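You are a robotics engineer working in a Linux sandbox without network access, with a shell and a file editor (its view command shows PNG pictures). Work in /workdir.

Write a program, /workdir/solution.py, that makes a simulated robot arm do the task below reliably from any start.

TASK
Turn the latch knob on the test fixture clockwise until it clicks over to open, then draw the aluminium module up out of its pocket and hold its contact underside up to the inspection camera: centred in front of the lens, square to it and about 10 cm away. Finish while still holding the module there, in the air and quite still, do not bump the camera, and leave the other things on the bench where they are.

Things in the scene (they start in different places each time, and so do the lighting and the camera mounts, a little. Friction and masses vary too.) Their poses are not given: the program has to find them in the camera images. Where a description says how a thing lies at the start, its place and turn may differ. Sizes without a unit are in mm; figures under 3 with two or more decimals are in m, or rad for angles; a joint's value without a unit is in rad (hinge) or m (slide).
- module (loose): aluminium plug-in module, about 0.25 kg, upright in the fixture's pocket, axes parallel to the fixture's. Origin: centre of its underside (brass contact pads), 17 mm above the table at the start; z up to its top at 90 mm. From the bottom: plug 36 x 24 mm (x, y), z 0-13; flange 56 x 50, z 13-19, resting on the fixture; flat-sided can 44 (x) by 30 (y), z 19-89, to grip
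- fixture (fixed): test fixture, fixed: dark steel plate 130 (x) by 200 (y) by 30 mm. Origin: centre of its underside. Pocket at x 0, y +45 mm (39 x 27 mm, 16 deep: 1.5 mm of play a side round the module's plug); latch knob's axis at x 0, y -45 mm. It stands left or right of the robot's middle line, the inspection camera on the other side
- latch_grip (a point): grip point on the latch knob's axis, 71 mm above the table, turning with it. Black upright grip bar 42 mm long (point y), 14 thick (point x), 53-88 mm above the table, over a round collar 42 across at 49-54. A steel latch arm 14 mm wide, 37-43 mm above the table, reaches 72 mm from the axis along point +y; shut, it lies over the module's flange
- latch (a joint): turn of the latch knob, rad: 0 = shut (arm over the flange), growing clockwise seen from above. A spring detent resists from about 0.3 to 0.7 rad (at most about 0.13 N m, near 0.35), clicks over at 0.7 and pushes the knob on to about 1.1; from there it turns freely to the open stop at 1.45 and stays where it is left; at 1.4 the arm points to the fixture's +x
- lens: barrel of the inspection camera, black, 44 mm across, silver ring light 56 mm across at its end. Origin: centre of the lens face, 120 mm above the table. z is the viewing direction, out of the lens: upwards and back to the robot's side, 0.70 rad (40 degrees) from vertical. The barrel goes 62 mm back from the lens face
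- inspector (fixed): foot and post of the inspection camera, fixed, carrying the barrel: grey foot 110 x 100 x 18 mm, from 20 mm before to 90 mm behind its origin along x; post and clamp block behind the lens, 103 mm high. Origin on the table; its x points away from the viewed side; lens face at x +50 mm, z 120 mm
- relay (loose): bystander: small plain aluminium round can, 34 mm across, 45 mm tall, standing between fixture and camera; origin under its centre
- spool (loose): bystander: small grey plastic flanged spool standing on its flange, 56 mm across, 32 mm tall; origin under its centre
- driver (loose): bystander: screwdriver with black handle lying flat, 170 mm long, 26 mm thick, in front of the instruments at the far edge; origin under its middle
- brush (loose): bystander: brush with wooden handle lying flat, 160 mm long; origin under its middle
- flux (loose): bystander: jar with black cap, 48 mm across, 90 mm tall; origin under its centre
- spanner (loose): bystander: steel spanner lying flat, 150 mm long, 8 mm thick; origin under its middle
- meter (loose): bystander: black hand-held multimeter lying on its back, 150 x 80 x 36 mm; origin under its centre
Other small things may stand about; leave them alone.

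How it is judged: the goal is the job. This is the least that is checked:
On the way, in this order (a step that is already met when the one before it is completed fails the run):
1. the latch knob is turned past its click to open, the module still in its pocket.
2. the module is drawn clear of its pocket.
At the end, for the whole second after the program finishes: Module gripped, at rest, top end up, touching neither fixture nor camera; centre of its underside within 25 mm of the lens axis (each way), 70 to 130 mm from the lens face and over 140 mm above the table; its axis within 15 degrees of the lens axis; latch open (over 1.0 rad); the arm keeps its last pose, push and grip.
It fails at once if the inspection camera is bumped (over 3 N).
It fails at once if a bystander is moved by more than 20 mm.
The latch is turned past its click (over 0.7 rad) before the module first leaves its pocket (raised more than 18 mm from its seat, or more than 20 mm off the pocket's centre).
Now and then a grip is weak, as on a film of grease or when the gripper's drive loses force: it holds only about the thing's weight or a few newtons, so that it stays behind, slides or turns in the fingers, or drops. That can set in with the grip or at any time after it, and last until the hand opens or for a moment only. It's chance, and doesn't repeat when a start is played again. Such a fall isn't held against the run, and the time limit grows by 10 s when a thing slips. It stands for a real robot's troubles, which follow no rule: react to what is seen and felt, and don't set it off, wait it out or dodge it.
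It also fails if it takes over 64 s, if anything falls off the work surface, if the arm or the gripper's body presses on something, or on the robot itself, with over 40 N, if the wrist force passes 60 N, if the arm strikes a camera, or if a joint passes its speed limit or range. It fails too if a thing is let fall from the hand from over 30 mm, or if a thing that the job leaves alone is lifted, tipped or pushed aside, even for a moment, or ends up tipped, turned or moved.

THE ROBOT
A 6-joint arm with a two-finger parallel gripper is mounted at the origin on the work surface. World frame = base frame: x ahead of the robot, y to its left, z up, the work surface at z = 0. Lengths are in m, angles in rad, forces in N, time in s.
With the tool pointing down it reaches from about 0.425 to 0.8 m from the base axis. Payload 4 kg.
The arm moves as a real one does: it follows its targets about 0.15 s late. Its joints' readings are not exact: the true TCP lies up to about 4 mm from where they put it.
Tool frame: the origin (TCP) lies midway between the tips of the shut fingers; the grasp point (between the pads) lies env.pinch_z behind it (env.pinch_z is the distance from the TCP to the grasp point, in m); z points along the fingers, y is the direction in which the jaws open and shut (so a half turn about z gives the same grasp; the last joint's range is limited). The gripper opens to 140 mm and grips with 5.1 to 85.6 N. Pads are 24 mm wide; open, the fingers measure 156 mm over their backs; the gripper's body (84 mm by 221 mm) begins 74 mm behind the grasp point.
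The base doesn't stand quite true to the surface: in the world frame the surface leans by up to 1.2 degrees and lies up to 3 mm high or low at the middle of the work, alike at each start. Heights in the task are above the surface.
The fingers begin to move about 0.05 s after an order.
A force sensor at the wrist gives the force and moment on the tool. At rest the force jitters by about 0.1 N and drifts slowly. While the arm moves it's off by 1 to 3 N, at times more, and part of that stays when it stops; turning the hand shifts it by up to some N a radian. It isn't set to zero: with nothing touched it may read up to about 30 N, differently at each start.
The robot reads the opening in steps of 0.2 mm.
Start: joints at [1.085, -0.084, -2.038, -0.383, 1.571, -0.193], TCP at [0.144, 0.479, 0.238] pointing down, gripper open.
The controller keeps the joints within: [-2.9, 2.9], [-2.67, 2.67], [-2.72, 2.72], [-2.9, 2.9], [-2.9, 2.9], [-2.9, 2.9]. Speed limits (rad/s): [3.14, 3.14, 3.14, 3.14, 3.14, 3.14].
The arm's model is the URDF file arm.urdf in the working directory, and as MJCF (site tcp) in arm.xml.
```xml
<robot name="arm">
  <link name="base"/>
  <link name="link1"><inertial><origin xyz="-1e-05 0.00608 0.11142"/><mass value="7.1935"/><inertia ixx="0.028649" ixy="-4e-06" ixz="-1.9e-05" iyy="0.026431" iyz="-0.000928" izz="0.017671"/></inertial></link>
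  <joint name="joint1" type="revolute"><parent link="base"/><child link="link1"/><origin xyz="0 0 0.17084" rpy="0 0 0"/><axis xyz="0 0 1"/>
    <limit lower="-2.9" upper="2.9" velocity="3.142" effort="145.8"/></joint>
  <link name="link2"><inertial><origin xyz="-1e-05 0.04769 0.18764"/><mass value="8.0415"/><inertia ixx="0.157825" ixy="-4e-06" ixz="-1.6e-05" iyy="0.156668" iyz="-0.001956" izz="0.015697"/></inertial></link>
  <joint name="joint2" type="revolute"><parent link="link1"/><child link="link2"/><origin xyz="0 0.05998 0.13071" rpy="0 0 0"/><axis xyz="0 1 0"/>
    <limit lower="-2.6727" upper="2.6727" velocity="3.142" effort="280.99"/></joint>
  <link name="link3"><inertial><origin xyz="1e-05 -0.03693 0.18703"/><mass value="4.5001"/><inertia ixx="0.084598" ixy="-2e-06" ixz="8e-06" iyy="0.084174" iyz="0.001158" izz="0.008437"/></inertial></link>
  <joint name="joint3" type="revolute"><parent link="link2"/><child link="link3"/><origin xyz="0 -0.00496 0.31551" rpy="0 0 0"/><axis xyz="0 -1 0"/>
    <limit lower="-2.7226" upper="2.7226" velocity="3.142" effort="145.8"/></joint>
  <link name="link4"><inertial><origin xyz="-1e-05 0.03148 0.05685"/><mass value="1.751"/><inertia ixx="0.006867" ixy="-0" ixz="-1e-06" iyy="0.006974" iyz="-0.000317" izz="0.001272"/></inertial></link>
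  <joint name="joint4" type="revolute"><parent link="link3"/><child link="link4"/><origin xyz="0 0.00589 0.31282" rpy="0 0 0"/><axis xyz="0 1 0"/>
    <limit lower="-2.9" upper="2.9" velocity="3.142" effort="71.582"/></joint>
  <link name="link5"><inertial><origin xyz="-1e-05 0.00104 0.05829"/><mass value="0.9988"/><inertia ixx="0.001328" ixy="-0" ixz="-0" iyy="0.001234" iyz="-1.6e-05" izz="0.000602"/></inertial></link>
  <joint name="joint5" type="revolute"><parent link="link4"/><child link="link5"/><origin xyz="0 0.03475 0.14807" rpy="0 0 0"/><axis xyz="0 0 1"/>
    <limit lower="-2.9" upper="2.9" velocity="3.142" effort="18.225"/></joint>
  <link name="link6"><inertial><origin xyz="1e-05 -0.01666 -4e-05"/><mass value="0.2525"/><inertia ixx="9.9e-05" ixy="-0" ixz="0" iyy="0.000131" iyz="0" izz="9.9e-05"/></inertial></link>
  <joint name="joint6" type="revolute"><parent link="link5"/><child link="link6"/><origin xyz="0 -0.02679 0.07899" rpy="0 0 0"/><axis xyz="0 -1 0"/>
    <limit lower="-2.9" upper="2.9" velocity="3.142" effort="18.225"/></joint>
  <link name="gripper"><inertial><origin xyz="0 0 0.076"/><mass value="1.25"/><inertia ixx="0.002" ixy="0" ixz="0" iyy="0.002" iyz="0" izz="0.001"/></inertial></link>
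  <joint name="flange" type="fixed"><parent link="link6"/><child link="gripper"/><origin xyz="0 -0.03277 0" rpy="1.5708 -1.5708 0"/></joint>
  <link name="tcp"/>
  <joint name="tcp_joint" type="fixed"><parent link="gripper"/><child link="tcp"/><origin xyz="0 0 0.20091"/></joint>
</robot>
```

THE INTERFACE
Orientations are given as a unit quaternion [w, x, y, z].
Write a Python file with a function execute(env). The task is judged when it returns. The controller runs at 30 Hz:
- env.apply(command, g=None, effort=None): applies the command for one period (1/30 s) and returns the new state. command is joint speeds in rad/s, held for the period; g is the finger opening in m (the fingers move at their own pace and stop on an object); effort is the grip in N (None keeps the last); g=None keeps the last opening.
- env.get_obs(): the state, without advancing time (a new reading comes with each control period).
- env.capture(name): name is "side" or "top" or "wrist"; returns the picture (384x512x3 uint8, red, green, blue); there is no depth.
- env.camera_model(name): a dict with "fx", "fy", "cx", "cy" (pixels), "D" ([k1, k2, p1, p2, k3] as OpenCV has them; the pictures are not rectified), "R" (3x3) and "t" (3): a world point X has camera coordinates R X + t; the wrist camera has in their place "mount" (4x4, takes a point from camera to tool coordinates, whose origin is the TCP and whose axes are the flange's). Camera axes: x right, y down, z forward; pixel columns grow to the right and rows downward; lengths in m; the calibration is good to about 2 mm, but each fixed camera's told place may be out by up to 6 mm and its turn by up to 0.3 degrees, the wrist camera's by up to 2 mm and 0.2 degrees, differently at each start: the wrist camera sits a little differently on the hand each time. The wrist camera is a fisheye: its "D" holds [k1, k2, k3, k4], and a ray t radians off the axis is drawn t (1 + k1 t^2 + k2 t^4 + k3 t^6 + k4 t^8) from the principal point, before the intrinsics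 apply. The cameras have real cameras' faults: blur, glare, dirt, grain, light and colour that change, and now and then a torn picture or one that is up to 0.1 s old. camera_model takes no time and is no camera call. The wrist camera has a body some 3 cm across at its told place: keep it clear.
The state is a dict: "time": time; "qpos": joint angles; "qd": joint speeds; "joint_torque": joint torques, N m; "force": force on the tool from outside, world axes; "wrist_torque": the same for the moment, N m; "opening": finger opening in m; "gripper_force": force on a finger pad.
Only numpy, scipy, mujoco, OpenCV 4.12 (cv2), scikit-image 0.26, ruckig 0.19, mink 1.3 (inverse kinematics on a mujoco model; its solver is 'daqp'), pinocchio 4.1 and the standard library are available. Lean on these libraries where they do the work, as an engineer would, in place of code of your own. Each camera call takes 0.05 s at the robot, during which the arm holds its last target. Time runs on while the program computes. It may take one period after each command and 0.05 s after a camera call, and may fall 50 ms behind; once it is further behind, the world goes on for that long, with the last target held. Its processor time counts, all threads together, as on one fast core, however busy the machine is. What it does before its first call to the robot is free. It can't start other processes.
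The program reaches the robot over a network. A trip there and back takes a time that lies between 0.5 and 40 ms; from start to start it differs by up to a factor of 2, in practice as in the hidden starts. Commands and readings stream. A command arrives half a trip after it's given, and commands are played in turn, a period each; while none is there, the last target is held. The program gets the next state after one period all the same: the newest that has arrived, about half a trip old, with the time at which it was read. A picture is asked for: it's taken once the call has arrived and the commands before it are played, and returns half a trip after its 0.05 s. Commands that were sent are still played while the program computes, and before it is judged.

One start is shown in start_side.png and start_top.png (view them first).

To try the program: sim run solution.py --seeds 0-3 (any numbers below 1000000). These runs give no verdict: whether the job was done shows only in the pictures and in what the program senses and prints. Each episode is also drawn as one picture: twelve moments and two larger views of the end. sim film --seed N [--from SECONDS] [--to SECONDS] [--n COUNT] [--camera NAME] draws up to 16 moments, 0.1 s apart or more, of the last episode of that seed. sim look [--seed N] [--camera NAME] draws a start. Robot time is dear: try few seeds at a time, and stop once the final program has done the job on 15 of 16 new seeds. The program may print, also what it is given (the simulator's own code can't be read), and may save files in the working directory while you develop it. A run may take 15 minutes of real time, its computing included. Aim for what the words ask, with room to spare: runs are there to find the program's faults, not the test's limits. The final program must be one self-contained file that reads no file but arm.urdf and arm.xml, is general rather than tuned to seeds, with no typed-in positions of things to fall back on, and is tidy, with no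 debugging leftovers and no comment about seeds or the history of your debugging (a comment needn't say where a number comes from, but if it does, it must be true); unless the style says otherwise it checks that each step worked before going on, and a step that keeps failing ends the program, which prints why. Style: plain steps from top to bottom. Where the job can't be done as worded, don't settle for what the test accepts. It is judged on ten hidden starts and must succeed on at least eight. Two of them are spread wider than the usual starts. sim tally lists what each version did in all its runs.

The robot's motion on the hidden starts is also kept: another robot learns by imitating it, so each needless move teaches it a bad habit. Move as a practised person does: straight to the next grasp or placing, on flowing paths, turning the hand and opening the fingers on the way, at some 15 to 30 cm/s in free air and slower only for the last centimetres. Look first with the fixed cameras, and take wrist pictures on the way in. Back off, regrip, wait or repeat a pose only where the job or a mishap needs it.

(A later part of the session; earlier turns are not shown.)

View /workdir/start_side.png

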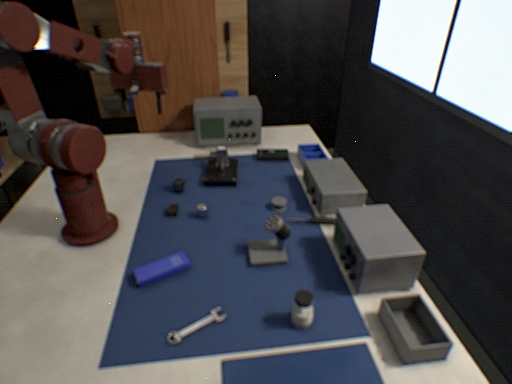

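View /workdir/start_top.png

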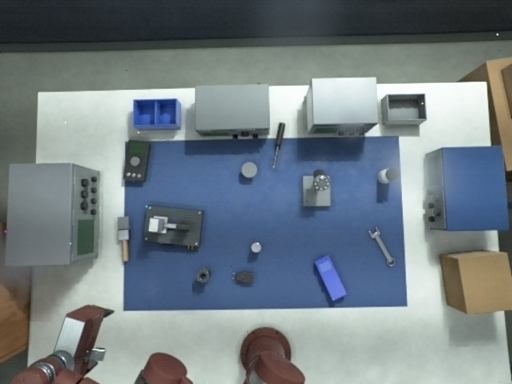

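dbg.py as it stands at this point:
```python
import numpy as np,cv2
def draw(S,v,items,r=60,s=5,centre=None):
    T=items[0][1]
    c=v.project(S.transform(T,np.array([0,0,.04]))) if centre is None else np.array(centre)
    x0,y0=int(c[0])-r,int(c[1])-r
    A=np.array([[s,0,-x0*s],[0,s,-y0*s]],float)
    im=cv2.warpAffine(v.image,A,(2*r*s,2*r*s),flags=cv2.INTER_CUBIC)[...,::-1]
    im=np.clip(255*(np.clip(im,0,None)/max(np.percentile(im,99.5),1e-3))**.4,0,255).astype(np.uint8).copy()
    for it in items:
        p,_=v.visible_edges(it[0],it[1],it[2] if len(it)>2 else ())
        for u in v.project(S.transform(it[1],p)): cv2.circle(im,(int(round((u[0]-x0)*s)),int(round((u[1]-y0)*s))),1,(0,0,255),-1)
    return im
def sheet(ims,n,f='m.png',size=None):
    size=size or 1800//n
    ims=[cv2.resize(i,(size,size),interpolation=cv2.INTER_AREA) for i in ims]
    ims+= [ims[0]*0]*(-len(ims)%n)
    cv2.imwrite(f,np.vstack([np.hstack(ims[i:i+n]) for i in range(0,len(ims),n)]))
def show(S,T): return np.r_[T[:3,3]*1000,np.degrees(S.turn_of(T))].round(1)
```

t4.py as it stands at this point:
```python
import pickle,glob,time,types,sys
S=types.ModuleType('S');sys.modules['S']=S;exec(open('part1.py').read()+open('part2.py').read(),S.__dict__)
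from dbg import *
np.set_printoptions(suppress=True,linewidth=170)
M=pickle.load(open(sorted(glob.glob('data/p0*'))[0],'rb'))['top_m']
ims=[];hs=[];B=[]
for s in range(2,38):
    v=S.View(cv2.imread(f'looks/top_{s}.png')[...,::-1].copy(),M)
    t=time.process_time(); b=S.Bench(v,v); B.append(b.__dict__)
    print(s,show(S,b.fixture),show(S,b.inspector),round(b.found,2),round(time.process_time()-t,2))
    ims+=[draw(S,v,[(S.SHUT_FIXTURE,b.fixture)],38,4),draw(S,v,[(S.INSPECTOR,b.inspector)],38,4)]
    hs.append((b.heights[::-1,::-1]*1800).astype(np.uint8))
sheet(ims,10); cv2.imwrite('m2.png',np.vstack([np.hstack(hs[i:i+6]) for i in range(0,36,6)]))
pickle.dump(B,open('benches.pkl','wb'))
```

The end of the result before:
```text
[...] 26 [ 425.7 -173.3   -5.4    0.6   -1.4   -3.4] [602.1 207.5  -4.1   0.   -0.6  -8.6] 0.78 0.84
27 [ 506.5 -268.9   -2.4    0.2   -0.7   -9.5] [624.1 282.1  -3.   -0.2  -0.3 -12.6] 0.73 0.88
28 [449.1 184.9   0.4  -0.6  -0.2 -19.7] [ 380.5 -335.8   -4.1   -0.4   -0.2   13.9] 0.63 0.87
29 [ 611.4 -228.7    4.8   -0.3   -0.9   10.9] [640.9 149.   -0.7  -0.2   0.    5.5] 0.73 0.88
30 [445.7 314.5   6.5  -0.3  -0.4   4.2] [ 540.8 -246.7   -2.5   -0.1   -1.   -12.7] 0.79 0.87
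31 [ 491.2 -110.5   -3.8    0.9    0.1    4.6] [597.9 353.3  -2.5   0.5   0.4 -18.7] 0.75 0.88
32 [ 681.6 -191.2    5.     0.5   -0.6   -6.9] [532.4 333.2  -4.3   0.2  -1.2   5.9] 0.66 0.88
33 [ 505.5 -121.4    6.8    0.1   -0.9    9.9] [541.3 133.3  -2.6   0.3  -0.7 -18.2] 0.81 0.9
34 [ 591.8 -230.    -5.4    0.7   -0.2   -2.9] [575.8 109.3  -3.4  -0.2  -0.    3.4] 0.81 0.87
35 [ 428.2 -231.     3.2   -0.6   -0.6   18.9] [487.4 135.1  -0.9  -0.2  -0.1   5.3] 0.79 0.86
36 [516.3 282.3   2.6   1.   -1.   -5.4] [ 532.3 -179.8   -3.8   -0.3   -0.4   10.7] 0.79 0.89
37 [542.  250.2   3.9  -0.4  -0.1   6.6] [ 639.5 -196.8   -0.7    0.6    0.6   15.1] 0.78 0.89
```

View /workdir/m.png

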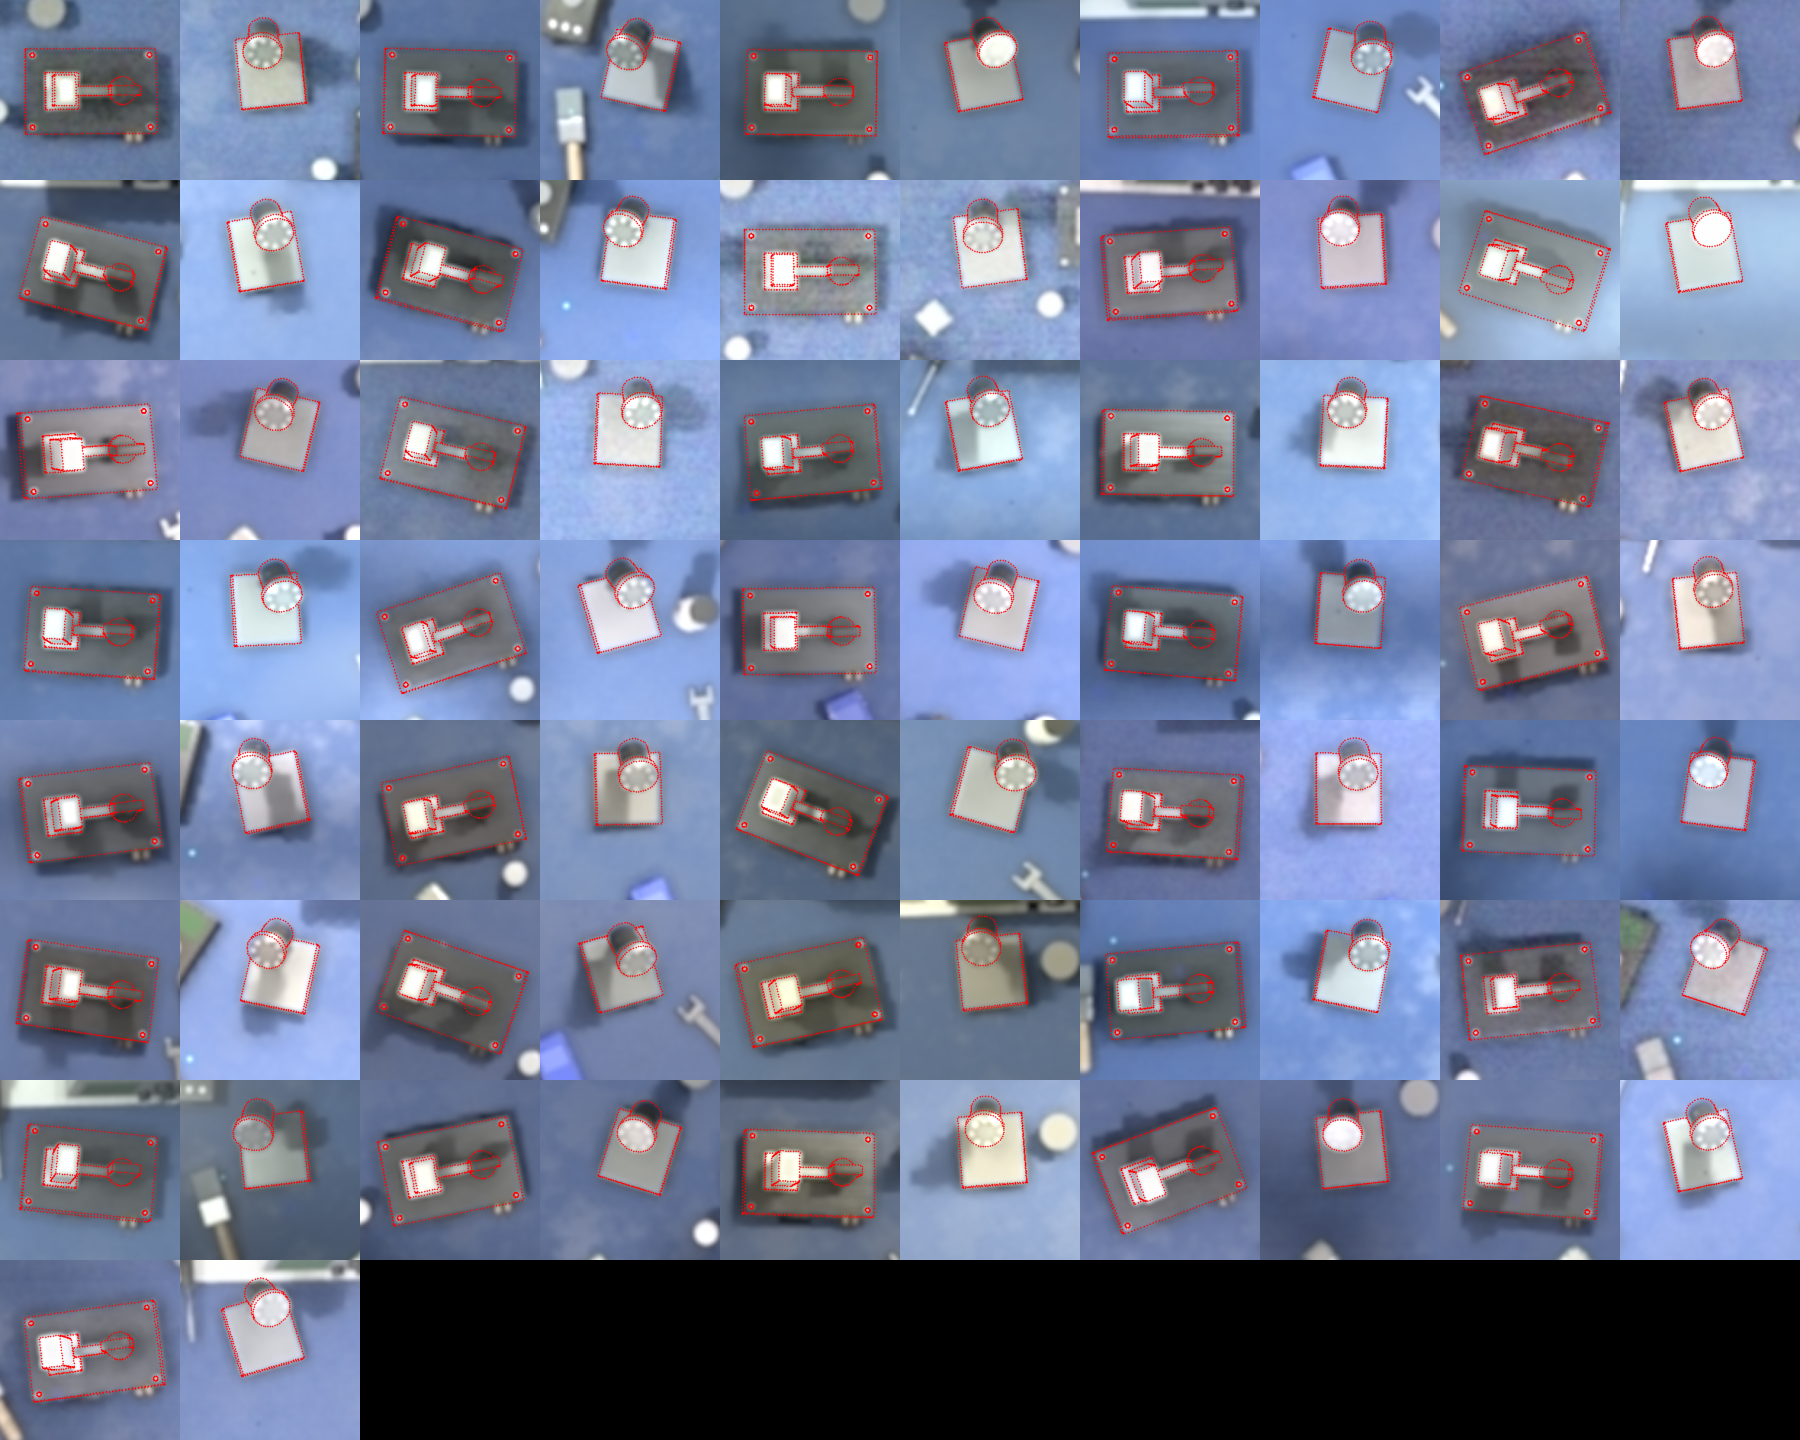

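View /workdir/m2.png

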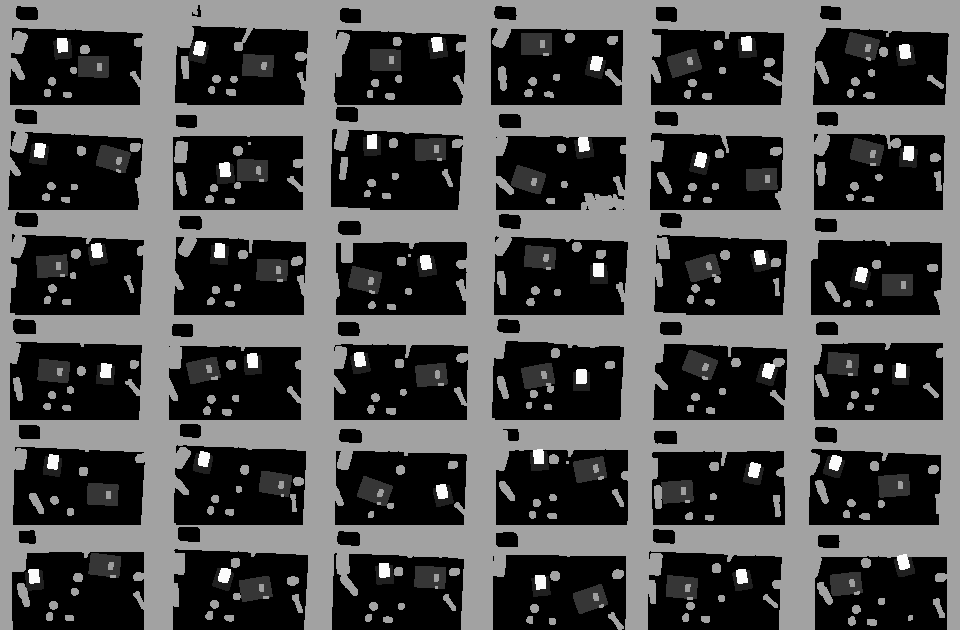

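```bash
cd /workdir; cat > part3.py <<'E'


# ---------------------------------------------------------------- the arm

PERIOD = 1 / 30
FAST, SLOW = 0.30, 0.10             # m/s in free air, and close to things
JOINT_SPEED = 1.7                   # rad/s
DOWN = pose(turn=(np.pi, 0, 0))     # the tool pointing down, its x along the frame's x

ARM = mink.Configuration(mujoco.MjModel.from_xml_path("arm.xml"))
TCP_TASK = mink.FrameTask("tcp", "site", position_cost=1.0, orientation_cost=0.3)


def tool_pose(q):
    ARM.update(q)
    return ARM.get_transform_frame_to_world("tcp", "site").as_matrix()


def joints_for(tool, near=None):
    """Joint angles that put the tool at a pose, elbow up unless `near` says otherwise; None if out of reach."""
    if near is None:
        bearing = np.arctan2(tool[1, 3], tool[0, 3]) - 0.15
        wrist = bearing - np.arctan2(tool[0, 1], -tool[1, 1])
        near = [bearing, 0.3, -1.9, -0.65, np.pi / 2, (wrist + np.pi) % (2 * np.pi) - np.pi]
    ARM.update(np.array(near))
    TCP_TASK.set_target(mink.SE3.from_matrix(tool))
    for _ in range(10):
        step = mink.solve_ik(ARM, [TCP_TASK], 1.0, "daqp", damping=1e-5, limits=[])
        size = abs(step).max()
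        ARM.integrate_inplace(step / max(1.0, size / 0.6), 1.0)
        if size < 2e-3:
            return ARM.q.copy()
    return None


def comfortable(q, fold):
    """Whether the joints keep clear of their limits, the elbow neither straight nor folded past `fold`."""
    return q is not None and -fold < q[2] < -0.45 and 0.4 < q[4] < 2.7 and abs(q[[0, 1, 3, 5]]).max() < 2.7


@dataclass
class Leg:
    """One stretch of a move, straight or swung in the joints. It starts `overlap` m before the last one ends."""
    goal: np.ndarray
    speed: float = FAST
    straight: bool = True
    overlap: float = 0.0


def progress(duration, ramp):
    """Jerk-limited progress from 0 to 1, one value per control period; `duration` is at full speed."""
    request, trajectory = InputParameter(1), Trajectory(1)
    request.target_position, request.max_velocity = [1.0], [1 / duration]
    request.max_acceleration, request.max_jerk = [2 / duration / ramp], [4 / duration / ramp ** 2]
    Ruckig(1).calculate(request, trajectory)
    times = np.arange(1, np.ceil(trajectory.duration / PERIOD) + 1) * PERIOD
    return np.array([trajectory.at_time(t)[0][0] for t in times])


def joint_path(start, legs):
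    """Joint targets, one per control period. Overlapping legs add up, which rounds the corners."""
    path, q, left = start[None], start, np.zeros(1)
    for leg in legs:
        origin, knots = tool_pose(q), [q]
        if leg.straight:
            shift, turn = leg.goal[:3, 3] - origin[:3, 3], turn_of(leg.goal @ inv(origin))
            for s in (1 / 3, 2 / 3, 1):
                between = pose(turn=s * turn) @ origin
                between[:3, 3] = origin[:3, 3] + s * shift
                knots.append(joints_for(between, knots[-1]))
        else:
            knots.append(joints_for(leg.goal))
        if any(knot is None or abs(knot).max() > 2.85 or knot[2] < -2.68 for knot in knots):
            raise StepFailed(f"the arm cannot reach {leg.goal[:3, 3].round(3)}")
        curve = CubicSpline(np.linspace(0, 1, len(knots)), knots)
        places = [tool_pose(knot)[:3, 3] for knot in curve(np.linspace(0, 1, 6))]
        length = np.linalg.norm(np.diff(places, axis=0), axis=1).sum()
        s = progress(max(length / leg.speed, abs(knots[-1] - q).max() / JOINT_SPEED, 0.02), 0.35)
        begin = len(path) - np.sum(left[:-1] < leg.overlap)
        total = max(len(path), begin + len(s))
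        path = np.pad(path, ((0, total - len(path)), (0, 0)), "edge")
        s = np.pad(s, (0, total - begin - len(s)), "edge")
        path[begin:] += curve(s) - q
        q, left = knots[-1], (1 - s) * length
    return path[1:]


class Robot:
    """Streams joint targets, works the gripper and takes pictures."""

    def __init__(self, env):
        self.env = env
        self.state = env.get_obs()
        self.target = self.state["qpos"].copy()
        self.free_force = self.state["force"]

    @property
    def tool(self):
        return tool_pose(self.state["qpos"])

    @property
    def aim(self):
        return tool_pose(self.target)

    @property
    def push(self):
        """Force on the tool, over what the sensor read in free air."""
        return self.state["force"] - self.free_force

    def step(self, target, opening=None, effort=None):
        speeds = np.clip((target - self.target) / PERIOD, -2.6, 2.6)
        self.target = self.target + speeds * PERIOD
        self.state = self.env.apply(speeds, opening, effort)

    def give(self):
        """The small joint step that lets the tool yield to the push on it."""
        size = np.linalg.norm(self.push)
        shift = self.push / max(size, 1e-6) * np.clip(size - 3, 0, 30) * 0.0003 * PERIOD
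        return joints_for(pose(shift) @ self.aim, self.target) - self.target if size > 3 else np.zeros(6)

    def move(self, legs, opening=None, yielding=False, stop=None):
        """Follow the legs. Returns False if `stop()` cut the move short."""
        offset = np.zeros(6)
        for q in joint_path(self.target, legs):
            if yielding:
                offset += self.give()
            self.step(q + offset, opening)
            if stop and stop():
                return False
        return True

    def settle(self):
        """Let the arm catch up with its target in free air, then zero the force and the servo's offset."""
        for _ in range(20):
            self.step(self.target)
            if abs(self.state["qd"]).max() < 0.015:
                break
        self.target = self.state["qpos"].copy()
        self.free_force = self.state["force"]

    def close(self, effort):
        """Shut the fingers, letting the hand centre itself on the thing. Returns the width held."""
        self.free_force = self.state["force"]
        widths = []
        while len(widths) < 45 and (len(widths) < 8 or widths[-4] - widths[-1] > 0.0003):
            self.step(self.target + self.give(), 0.0, effort)
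            widths.append(self.state["opening"])
        return widths[-1]

    def release(self, opening):
        for _ in range(20):
            self.step(self.target, opening)
            if self.state["opening"] > opening - 0.006:
                break

    def look(self, camera):
        image = self.env.capture(camera)
        self.state = self.env.get_obs()
        hand = (self.tool, self.state["opening"]) if camera == "wrist" else ()
        return View(image, self.env.camera_model(camera), *hand)


# ---------------------------------------------------------------- choosing the grip

GRIP_HEIGHT = 0.052                 # on the module, about level with its centre of mass
VIEWING_DISTANCE = 0.10
CARRY_HEIGHT = 0.19                 # of the module's underside, well over the inspection camera


@dataclass
class Grip:
    """A way to hold the module and show it to the lens."""
    tool: np.ndarray                # the tool's pose in the module's frame
    width: float
    spin: float                     # the module's turn about the lens axis when shown


def shown_pose(bench, spin):
    """Where the module is to be held."""
    return bench.inspector @ LENS @ pose((0, 0, VIEWING_DISTANCE), (0, 0, spin))


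def choose_grip(robot, bench, module, hand):
    """The plainest grip, coming from the tool pose `hand`, that clears the bench and reaches both the
    module and the lens. A camera close to the base is only reached with the hand leaning on the module."""
    options = []
    for side, lean, swing in product(range(4), np.arange(-10, 11) * 0.16, (0, -0.5, 0.5)):
        tool = (pose((0, 0, GRIP_HEIGHT), (0, 0, side * np.pi / 2)) @ pose(turn=(0, lean, 0))
                @ DOWN @ pose((0, 0, robot.env.pinch_z)))
        grasp = module @ tool
        if grasp[2, 2] < -0.7 and abs(grasp[2, 1]) < 0.5:
            spin = swing - side * np.pi / 2 + (np.pi if lean < 0 else 0)
            cost = (np.arccos(-grasp[2, 2] * 0.9999) + 0.3 * abs(lean) + 0.8 * abs(swing) + (0.5 if lean < 0 else 0)
                    + 0.3 * np.linalg.norm(turn_of(inv(hand) @ grasp)))
            options.append((cost, (side, lean), (lean, swing), Grip(tool, (0.030, 0.044)[side % 2], spin)))
    options.sort(key=lambda option: option[0])

    picks, shows = {}, {}
    for fold, margin in ((2.48, 0.012), (2.60, 0.004), (2.64, -1.0)):
        for _, pick, show, grip in options:
            if show not in shows:
                shows[show] = joints_for(shown_pose(bench, grip.spin) @ grip.tool)
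            if not comfortable(shows[show], fold):
                continue
            if pick not in picks:
                grasp = module @ grip.tool
                low = joints_for(grasp)
                high = None if low is None else joints_for(raised(grasp, CARRY_HEIGHT - module[2, 3]), low)
                picks[pick] = low, high, bench.clearance(hand_solids(grasp, grip.width + 0.024))
            low, high, clearance = picks[pick]
            if comfortable(low, fold) and comfortable(high, fold) and clearance > margin:
                return grip
    raise StepFailed("no grip on the module lets the arm reach the inspection camera")
E
cat > t5.py <<'E'
import pickle,glob,time,types,sys
S=types.ModuleType('S');sys.modules['S']=S;exec(''.join(open(f'part{i}.py').read() for i in (1,2,3)),S.__dict__)
from S import *
from dbg import *
np.set_printoptions(suppress=True,linewidth=170,precision=2)
rob=types.SimpleNamespace(env=types.SimpleNamespace(pinch_z=.0115))
def run(b,tag):
    M=b.fixture@SEAT; hand=b.fixture@KNOB@pose((0,0,.063),(0,0,.2))@DOWN
    t=time.process_time()
    try: g=choose_grip(rob,b,M,hand)
    except StepFailed as e: print(tag,'FAIL',b.fixture[:2,3],b.inspector[:2,3]); return
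    t=time.process_time()-t
    G=M@g.tool; q=joints_for(G)
    P=joint_path(q,[Leg(raised(G,CARRY_HEIGHT-.017)),Leg(shown_pose(b,g.spin)@g.tool,straight=False,overlap=.08)])
    Ts=[tool_pose(p) for p in P]
    cl=min(b.clearance([(MODULE,T@inv(g.tool))]) for T in Ts[18:]); ch=min(b.clearance(hand_solids(T,g.width)) for T in Ts)
    v=np.linalg.norm(np.diff([T[:3,3] for T in Ts],axis=0),axis=1).max()*30
    print(tag,b.fixture[:2,3],b.inspector[:2,3],'w',g.width,'lean %.2f spin %.2f'%(np.arccos(-g.tool[2,2]*.99999),g.spin),q,P[-1],'cl %.3f %.3f T %.1f v %.2f t %.2f'%(cl,ch,len(P)/30,v,t))
for s,d in enumerate(pickle.load(open('benches.pkl','rb')),2):
    b=Bench.__new__(Bench); b.__dict__=d; run(b,s)
b.heights=b.heights*0
for fx,fy in((.7,.33),(.68,.1),(.4,.1)):
  for ix,iy,yaw in((.36,-.1,0),(.4,-.1,.4),(.4,-.1,-.4),(.45,-.12,0),(.7,-.36,.4)):
    b.fixture=pose((fx,fy,0)); b.inspector=pose((ix,iy,0),(0,0,yaw)); run(b,'x')
r=pickle.load(open(sorted(glob.glob('data/p0*'))[0],'rb'))
from scipy.optimize import least_squares
V=[View(r[n][0],r[n+'_m']) for n in('top','side')]
cv2.imwrite('m.png',np.hstack([cv2.resize(r['top'][0][60:160,170:400,::-1],None,fx=4,fy=4,interpolation=cv2.INTER_CUBIC),cv2.resize(r['side'][0][150:300,290:450,::-1],(427,400),interpolation=cv2.INTER_CUBIC)]))
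E
python t5.py
```

View /workdir/m.png

```text
2 [ 0.48 -0.1 ] [0.58 0.12] w 0.03 lean 0.16 spin 0.00 [-0.31  0.34 -2.16 -0.78  1.54 -0.29] [ 0.03  0.23 -2.47 -1.69  1.6  -0.05] cl 0.092 0.024 T 1.8 v 0.30 t 0.06
3 [ 0.49 -0.14] [0.55 0.31] w 0.03 lean 0.00 spin 0.00 [-0.39  0.38 -2.27 -1.07  1.58 -0.34] [ 0.62  0.49 -2.18 -1.63  1.06  0.71] cl 0.046 0.029 T 2.4 v 0.32 t 0.06
4 [0.53 0.1 ] [ 0.58 -0.29] w 0.03 lean 0.00 spin 0.00 [ 0.1   0.5  -2.07 -1.01  1.56  0.14] [-0.9   0.35 -2.21 -1.39  2.16 -0.95] cl 0.043 0.024 T 2.4 v 0.31 t 0.05
5 [0.65 0.17] [ 0.44 -0.26] w 0.044 lean 0.48 spin -1.57 [ 0.34  0.87 -1.31 -0.44  1.12 -1.19] [-0.83 -0.26 -2.43 -0.79  1.69 -0.56] cl 0.052 0.025 T 2.7 v 0.36 t 0.07
6 [0.51 0.26] [ 0.59 -0.21] w 0.03 lean 0.00 spin 0.00 [ 0.39  0.54 -1.97 -0.95  1.57  0.09] [-0.77  0.35 -2.38 -1.67  2.1  -0.75] cl 0.045 0.028 T 2.8 v 0.31 t 0.05
7 [0.64 0.13] [ 0.53 -0.2 ] w 0.03 lean 0.32 spin 0.00 [ 0.08  0.83 -1.19 -0.15  1.68  0.33] [-0.72 -0.05 -2.37 -1.02  1.85 -0.83] cl 0.042 0.029 T 2.4 v 0.33 t 0.06
8 [ 0.58 -0.25] [0.58 0.31] w 0.03 lean 0.00 spin 0.00 [-0.5   0.64 -1.78 -0.85  1.58 -0.22] [ 0.54  0.5  -2.14 -1.65  1.15  0.57] cl 0.033 0.025 T 2.7 v 0.30 t 0.06
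9 [ 0.49 -0.1 ] [0.43 0.1 ] w 0.03 lean 0.64 spin 0.00 [-0.24  0.64 -1.45  0.12  1.44 -0.18] [-0.01 -0.51 -2.44 -0.42  1.58 -0.12] cl 0.063 0.019 T 1.6 v 0.31 t 0.07
10 [ 0.65 -0.23] [0.64 0.2 ] w 0.03 lean 0.00 spin 0.00 [-0.43  0.75 -1.58 -0.76  1.59 -0.48] [ 0.21  0.59 -2.2  -1.93  1.47  0.13] cl 0.034 0.025 T 2.3 v 0.31 t 0.06
11 [0.42 0.23] [ 0.62 -0.19] w 0.03 lean 0.00 spin 0.00 [ 0.38  0.42 -2.2  -1.04  1.57  0.69] [-0.69  0.4  -2.28 -1.63  2.07 -0.71] cl 0.053 0.023 T 2.6 v 0.31 t 0.06
12 [ 0.43 -0.32] [0.51 0.16] w 0.03 lean 0.32 spin 0.00 [-0.67  0.42 -1.98 -0.58  1.38 -0.69] [ 0.24 -0.07 -2.46 -1.15  1.4   0.46] cl 0.041 0.021 T 2.4 v 0.30 t 0.06
13 [0.63 0.09] [ 0.55 -0.21] w 0.03 lean 0.16 spin 0.00 [ 0.05  0.72 -1.51 -0.52  1.62  0.29] [-0.72  0.16 -2.46 -1.51  1.89 -0.57] cl 0.024 0.024 T 2.2 v 0.32 t 0.06
14 [0.56 0.2 ] [ 0.61 -0.14] w 0.03 lean 0.00 spin 0.00 [ 0.27  0.6  -1.89 -0.95  1.57  0.2 ] [-0.64  0.38 -2.38 -1.74  2.07 -0.66] cl 0.038 0.029 T 2.3 v 0.32 t 0.05
15 [ 0.53 -0.24] [0.61 0.15] w 0.03 lean 0.00 spin 0.00 [-0.53  0.54 -2.02 -1.    1.58 -0.49] [ 0.16  0.53 -2.34 -2.    1.44  0.17] cl 0.043 0.022 T 2.2 v 0.31 t 0.05
16 [0.46 0.26] [ 0.53 -0.21] w 0.03 lean 0.16 spin 0.00 [ 0.37  0.49 -1.94 -0.74  1.65  0.59] [-0.84 -0.   -2.44 -1.17  2.03 -0.96] cl 0.039 0.023 T 2.7 v 0.31 t 0.05
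17 [0.63 0.15] [ 0.46 -0.29] w 0.03 lean 0.32 spin 0.00 [ 0.12  0.81 -1.23 -0.17  1.63  0.2 ] [-0.97 -0.11 -2.39 -0.94  1.89 -0.96] cl 0.043 0.027 T 2.8 v 0.34 t 0.05
18 [0.55 0.12] [ 0.56 -0.32] w 0.03 lean 0.00 spin 0.00 [ 0.13  0.51 -2.07 -1.02  1.57 -0.16] [-0.99  0.29 -2.16 -1.16  2.23 -1.14] cl 0.039 0.024 T 2.6 v 0.32 t 0.05
19 [ 0.42 -0.13] [0.43 0.15] w 0.03 lean 0.64 spin 0.00 [-0.33  0.44 -1.78 -0.03  1.39 -0.26] [ 0.19 -0.39 -2.37 -0.47  1.54  0.43] cl 0.044 0.019 T 1.7 v 0.30 t 0.06
20 [0.56 0.19] [ 0.5  -0.19] w 0.03 lean 0.48 spin 0.00 [ 0.18  0.77 -1.24  0.    1.71  0.25] [-0.66 -0.19 -2.39 -0.83  1.7  -0.55] cl 0.050 0.025 T 2.5 v 0.33 t 0.06
21 [0.57 0.27] [ 0.57 -0.1 ] w 0.03 lean 0.16 spin 0.00 [ 0.35  0.68 -1.57 -0.53  1.61  0.12] [-0.53  0.12 -2.47 -1.48  1.88 -0.53] cl 0.035 0.029 T 2.4 v 0.32 t 0.05
22 [ 0.53 -0.24] [0.58 0.29] w 0.03 lean 0.00 spin 0.00 [-0.52  0.49 -2.05 -0.98  1.57 -0.62] [ 0.36  0.53 -2.26 -1.91  1.47  0.13] cl 0.052 0.031 T 2.6 v 0.31 t 0.05
23 [0.53 0.16] [ 0.45 -0.16] w 0.03 lean 0.64 spin 0.00 [ 0.2   0.76 -1.23  0.19  1.58  0.01] [-0.64 -0.32 -2.33 -0.48  1.62 -0.64] cl 0.052 0.020 T 2.2 v 0.33 t 0.06
24 [0.61 0.15] [ 0.5  -0.35] w 0.03 lean 0.00 spin 0.00 [ 0.15  0.69 -1.7  -0.84  1.57  0.53] [-0.99  0.38 -2.46 -1.84  2.   -0.57] cl 0.037 0.027 T 2.9 v 0.33 t 0.05
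25 [0.62 0.27] [ 0.5  -0.16] w 0.044 lean 0.48 spin -1.57 [ 0.48  0.94 -1.1  -0.21  1.15 -0.95] [-0.61 -0.23 -2.41 -0.81  1.7  -0.58] cl 0.051 0.019 T 2.7 v 0.35 t 0.06
26 [ 0.43 -0.17] [0.6  0.21] w 0.03 lean 0.16 spin 0.00 [-0.48  0.26 -2.33 -0.89  1.53 -0.42] [ 0.31  0.35 -2.23 -1.51  1.34  0.4 ] cl 0.066 0.020 T 2.2 v 0.32 t 0.05
27 [ 0.51 -0.27] [0.62 0.28] w 0.03 lean 0.00 spin 0.00 [-0.59  0.51 -2.06 -1.01  1.58 -0.42] [ 0.49  0.57 -2.02 -1.6   1.13  0.57] cl 0.043 0.024 T 2.7 v 0.32 t 0.05
28 [0.45 0.18] [ 0.38 -0.34] w 0.03 lean 0.00 spin 0.00 [ 0.28  0.42 -2.21 -1.05  1.56  0.62] [-1.37 -0.23 -2.42 -0.59  2.27 -1.62] cl 0.034 0.026 T 2.9 v 0.31 t 0.06
29 [ 0.61 -0.23] [0.64 0.15] w 0.03 lean 0.00 spin 0.00 [-0.45  0.63 -1.8  -0.88  1.58 -0.64] [ 0.08  0.53 -2.25 -1.92  1.58 -0.02] cl 0.046 0.031 T 2.1 v 0.32 t 0.05
30 [0.45 0.31] [ 0.54 -0.25] w 0.03 lean 0.16 spin 0.00 [ 0.49  0.5  -1.87 -0.66  1.63  0.41] [-0.75  0.18 -2.47 -1.57  1.84 -0.46] cl 0.056 0.031 T 3.1 v 0.31 t 0.05
31 [ 0.49 -0.11] [0.6  0.35] w 0.03 lean 0.00 spin 0.00 [-0.34  0.37 -2.3  -1.1   1.58 -0.42] [ 0.64  0.56 -1.89 -1.33  1.02  0.84] cl 0.050 0.023 T 2.4 v 0.34 t 0.05
32 [ 0.68 -0.19] [0.53 0.33] w 0.03 lean 0.00 spin 0.00 [-0.35  0.8  -1.47 -0.7   1.58 -0.23] [ 0.56  0.53 -2.31 -1.93  1.28  0.35] cl 0.022 0.032 T 2.8 v 0.30 t 0.05
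33 [ 0.51 -0.12] [0.54 0.13] w 0.03 lean 0.16 spin 0.00 [-0.31  0.36 -2.12 -0.78  1.5  -0.48] [ 0.23  0.16 -2.48 -1.55  1.3   0.49] cl 0.031 0.032 T 1.7 v 0.30 t 0.05
34 [ 0.59 -0.23] [0.58 0.11] w 0.03 lean 0.16 spin 0.00 [-0.44  0.66 -1.63 -0.57  1.52 -0.39] [ 0.01  0.21 -2.47 -1.65  1.59 -0.04] cl 0.031 0.020 T 2.0 v 0.33 t 0.05
35 [ 0.43 -0.23] [0.49 0.14] w 0.03 lean 0.48 spin 0.00 [-0.46  0.34 -2.06 -0.49  1.24 -0.73] [ 0.08 -0.28 -2.45 -0.82  1.57 -0.01] cl 0.126 0.024 T 2.0 v 0.31 t 0.06
36 [0.52 0.28] [ 0.53 -0.18] w 0.03 lean 0.32 spin 0.00 [ 0.35  0.65 -1.54 -0.35  1.71  0.42] [-0.7  -0.06 -2.38 -1.    1.86 -0.85] cl 0.039 0.026 T 2.7 v 0.32 t 0.06
37 [0.54 0.25] [ 0.64 -0.2 ] w 0.03 lean 0.00 spin 0.00 [ 0.35  0.6  -1.85 -0.88  1.56  0.23] [-0.71  0.39 -2.16 -1.41  2.13 -0.84] cl 0.043 0.030 T 2.7 v 0.30 t 0.05
x [0.7  0.33] [ 0.36 -0.1 ] w 0.044 lean 0.64 spin -5.21 [ 0.18  1.07 -1.26 -0.89  2.2   1.8 ] [-0.84 -0.77 -2.42  0.07  1.85 -0.46] cl 0.156 0.051 T 3.2 v 0.39 t 0.07
x [0.7  0.33] [ 0.4 -0.1] w 0.044 lean 0.64 spin -4.71 [ 0.18  1.07 -1.26 -0.89  2.2   1.8 ] [-0.61 -0.59 -2.44 -0.31  1.62 -1.01] cl 0.155 0.051 T 3.1 v 0.36 t 0.07
x [0.7  0.33] [ 0.4 -0.1] w 0.044 lean 0.64 spin -4.71 [ 0.18  1.07 -1.26 -0.89  2.2   1.8 ] [-0.49 -0.65 -2.49 -0.32  1.58 -0.09] cl 0.156 0.051 T 2.9 v 0.36 t 0.07
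x [0.7  0.33] [ 0.45 -0.12] w 0.044 lean 0.64 spin -4.71 [ 0.18  1.07 -1.26 -0.89  2.2   1.8 ] [-0.54 -0.4  -2.36 -0.44  1.6  -0.54] cl 0.155 0.051 T 2.9 v 0.34 t 0.07
x [0.7  0.33] [ 0.7  -0.36] w 0.03 lean 0.00 spin 0.00 [ 0.37  1.08 -0.93 -0.44  1.57  0.37] [-0.86  0.65 -1.54 -0.88  2.23 -1.17] cl 0.154 0.057 T 3.5 v 0.31 t 0.05
x [0.68 0.1 ] [ 0.36 -0.1 ] w 0.044 lean 0.64 spin -2.07 [ 0.28  0.93 -1.24 -0.39  0.96 -1.23] [-0.84 -0.77 -2.42  0.07  1.85 -0.46] cl 0.156 0.051 T 2.5 v 0.44 t 0.07
x [0.68 0.1 ] [ 0.4 -0.1] w 0.044 lean 0.64 spin -1.57 [ 0.28  0.93 -1.24 -0.39  0.96 -1.23] [-0.61 -0.59 -2.44 -0.31  1.62 -1.01] cl 0.156 0.051 T 2.4 v 0.40 t 0.07
x [0.68 0.1 ] [ 0.4 -0.1] w 0.044 lean 0.64 spin -1.57 [ 0.28  0.93 -1.24 -0.39  0.96 -1.23] [-0.49 -0.65 -2.49 -0.32  1.58 -0.09] cl 0.156 0.051 T 2.3 v 0.39 t 0.07
x [0.68 0.1 ] [ 0.45 -0.12] w 0.044 lean 0.64 spin -1.57 [ 0.28  0.93 -1.24 -0.39  0.96 -1.23] [-0.54 -0.4  -2.36 -0.44  1.6  -0.54] cl 0.155 0.051 T 2.2 v 0.38 t 0.06
x [0.68 0.1 ] [ 0.7  -0.36] w 0.03 lean 0.00 spin 0.00 [ 0.07  0.79 -1.49 -0.71  1.57  0.07] [-0.86  0.65 -1.54 -0.88  2.23 -1.17] cl 0.154 0.057 T 2.7 v 0.32 t 0.05
x [0.4 0.1] [ 0.36 -0.1 ] w 0.03 lean 0.64 spin -0.50 [ 0.09  0.41 -1.8  -0.    1.62  0.07] [-0.84 -0.77 -2.42  0.07  1.85 -0.46] cl 0.155 0.051 T 1.7 v 0.37 t 0.07
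x [0.4 0.1] [ 0.4 -0.1] w 0.03 lean 0.64 spin 0.00 [ 0.09  0.41 -1.8  -0.    1.62  0.07] [-0.61 -0.59 -2.44 -0.31  1.62 -1.01] cl 0.154 0.051 T 1.8 v 0.32 t 0.06
x [0.4 0.1] [ 0.4 -0.1] w 0.03 lean 0.64 spin 0.00 [ 0.09  0.41 -1.8  -0.    1.62  0.07] [-0.49 -0.65 -2.49 -0.32  1.58 -0.09] cl 0.155 0.051 T 1.7 v 0.32 t 0.07
x [0.4 0.1] [ 0.45 -0.12] w 0.03 lean 0.64 spin 0.00 [ 0.09  0.41 -1.8  -0.    1.62  0.07] [-0.54 -0.4  -2.36 -0.44  1.6  -0.54] cl 0.154 0.051 T 1.8 v 0.31 t 0.06
x [0.4 0.1] [ 0.7  -0.36] w 0.03 lean 0.16 spin 0.00 [ 0.11  0.18 -2.38 -0.83  1.59  0.11] [-0.81  0.63 -1.45 -0.72  2.07 -1.16] cl 0.155 0.055 T 3.0 v 0.34 t 0.05
```

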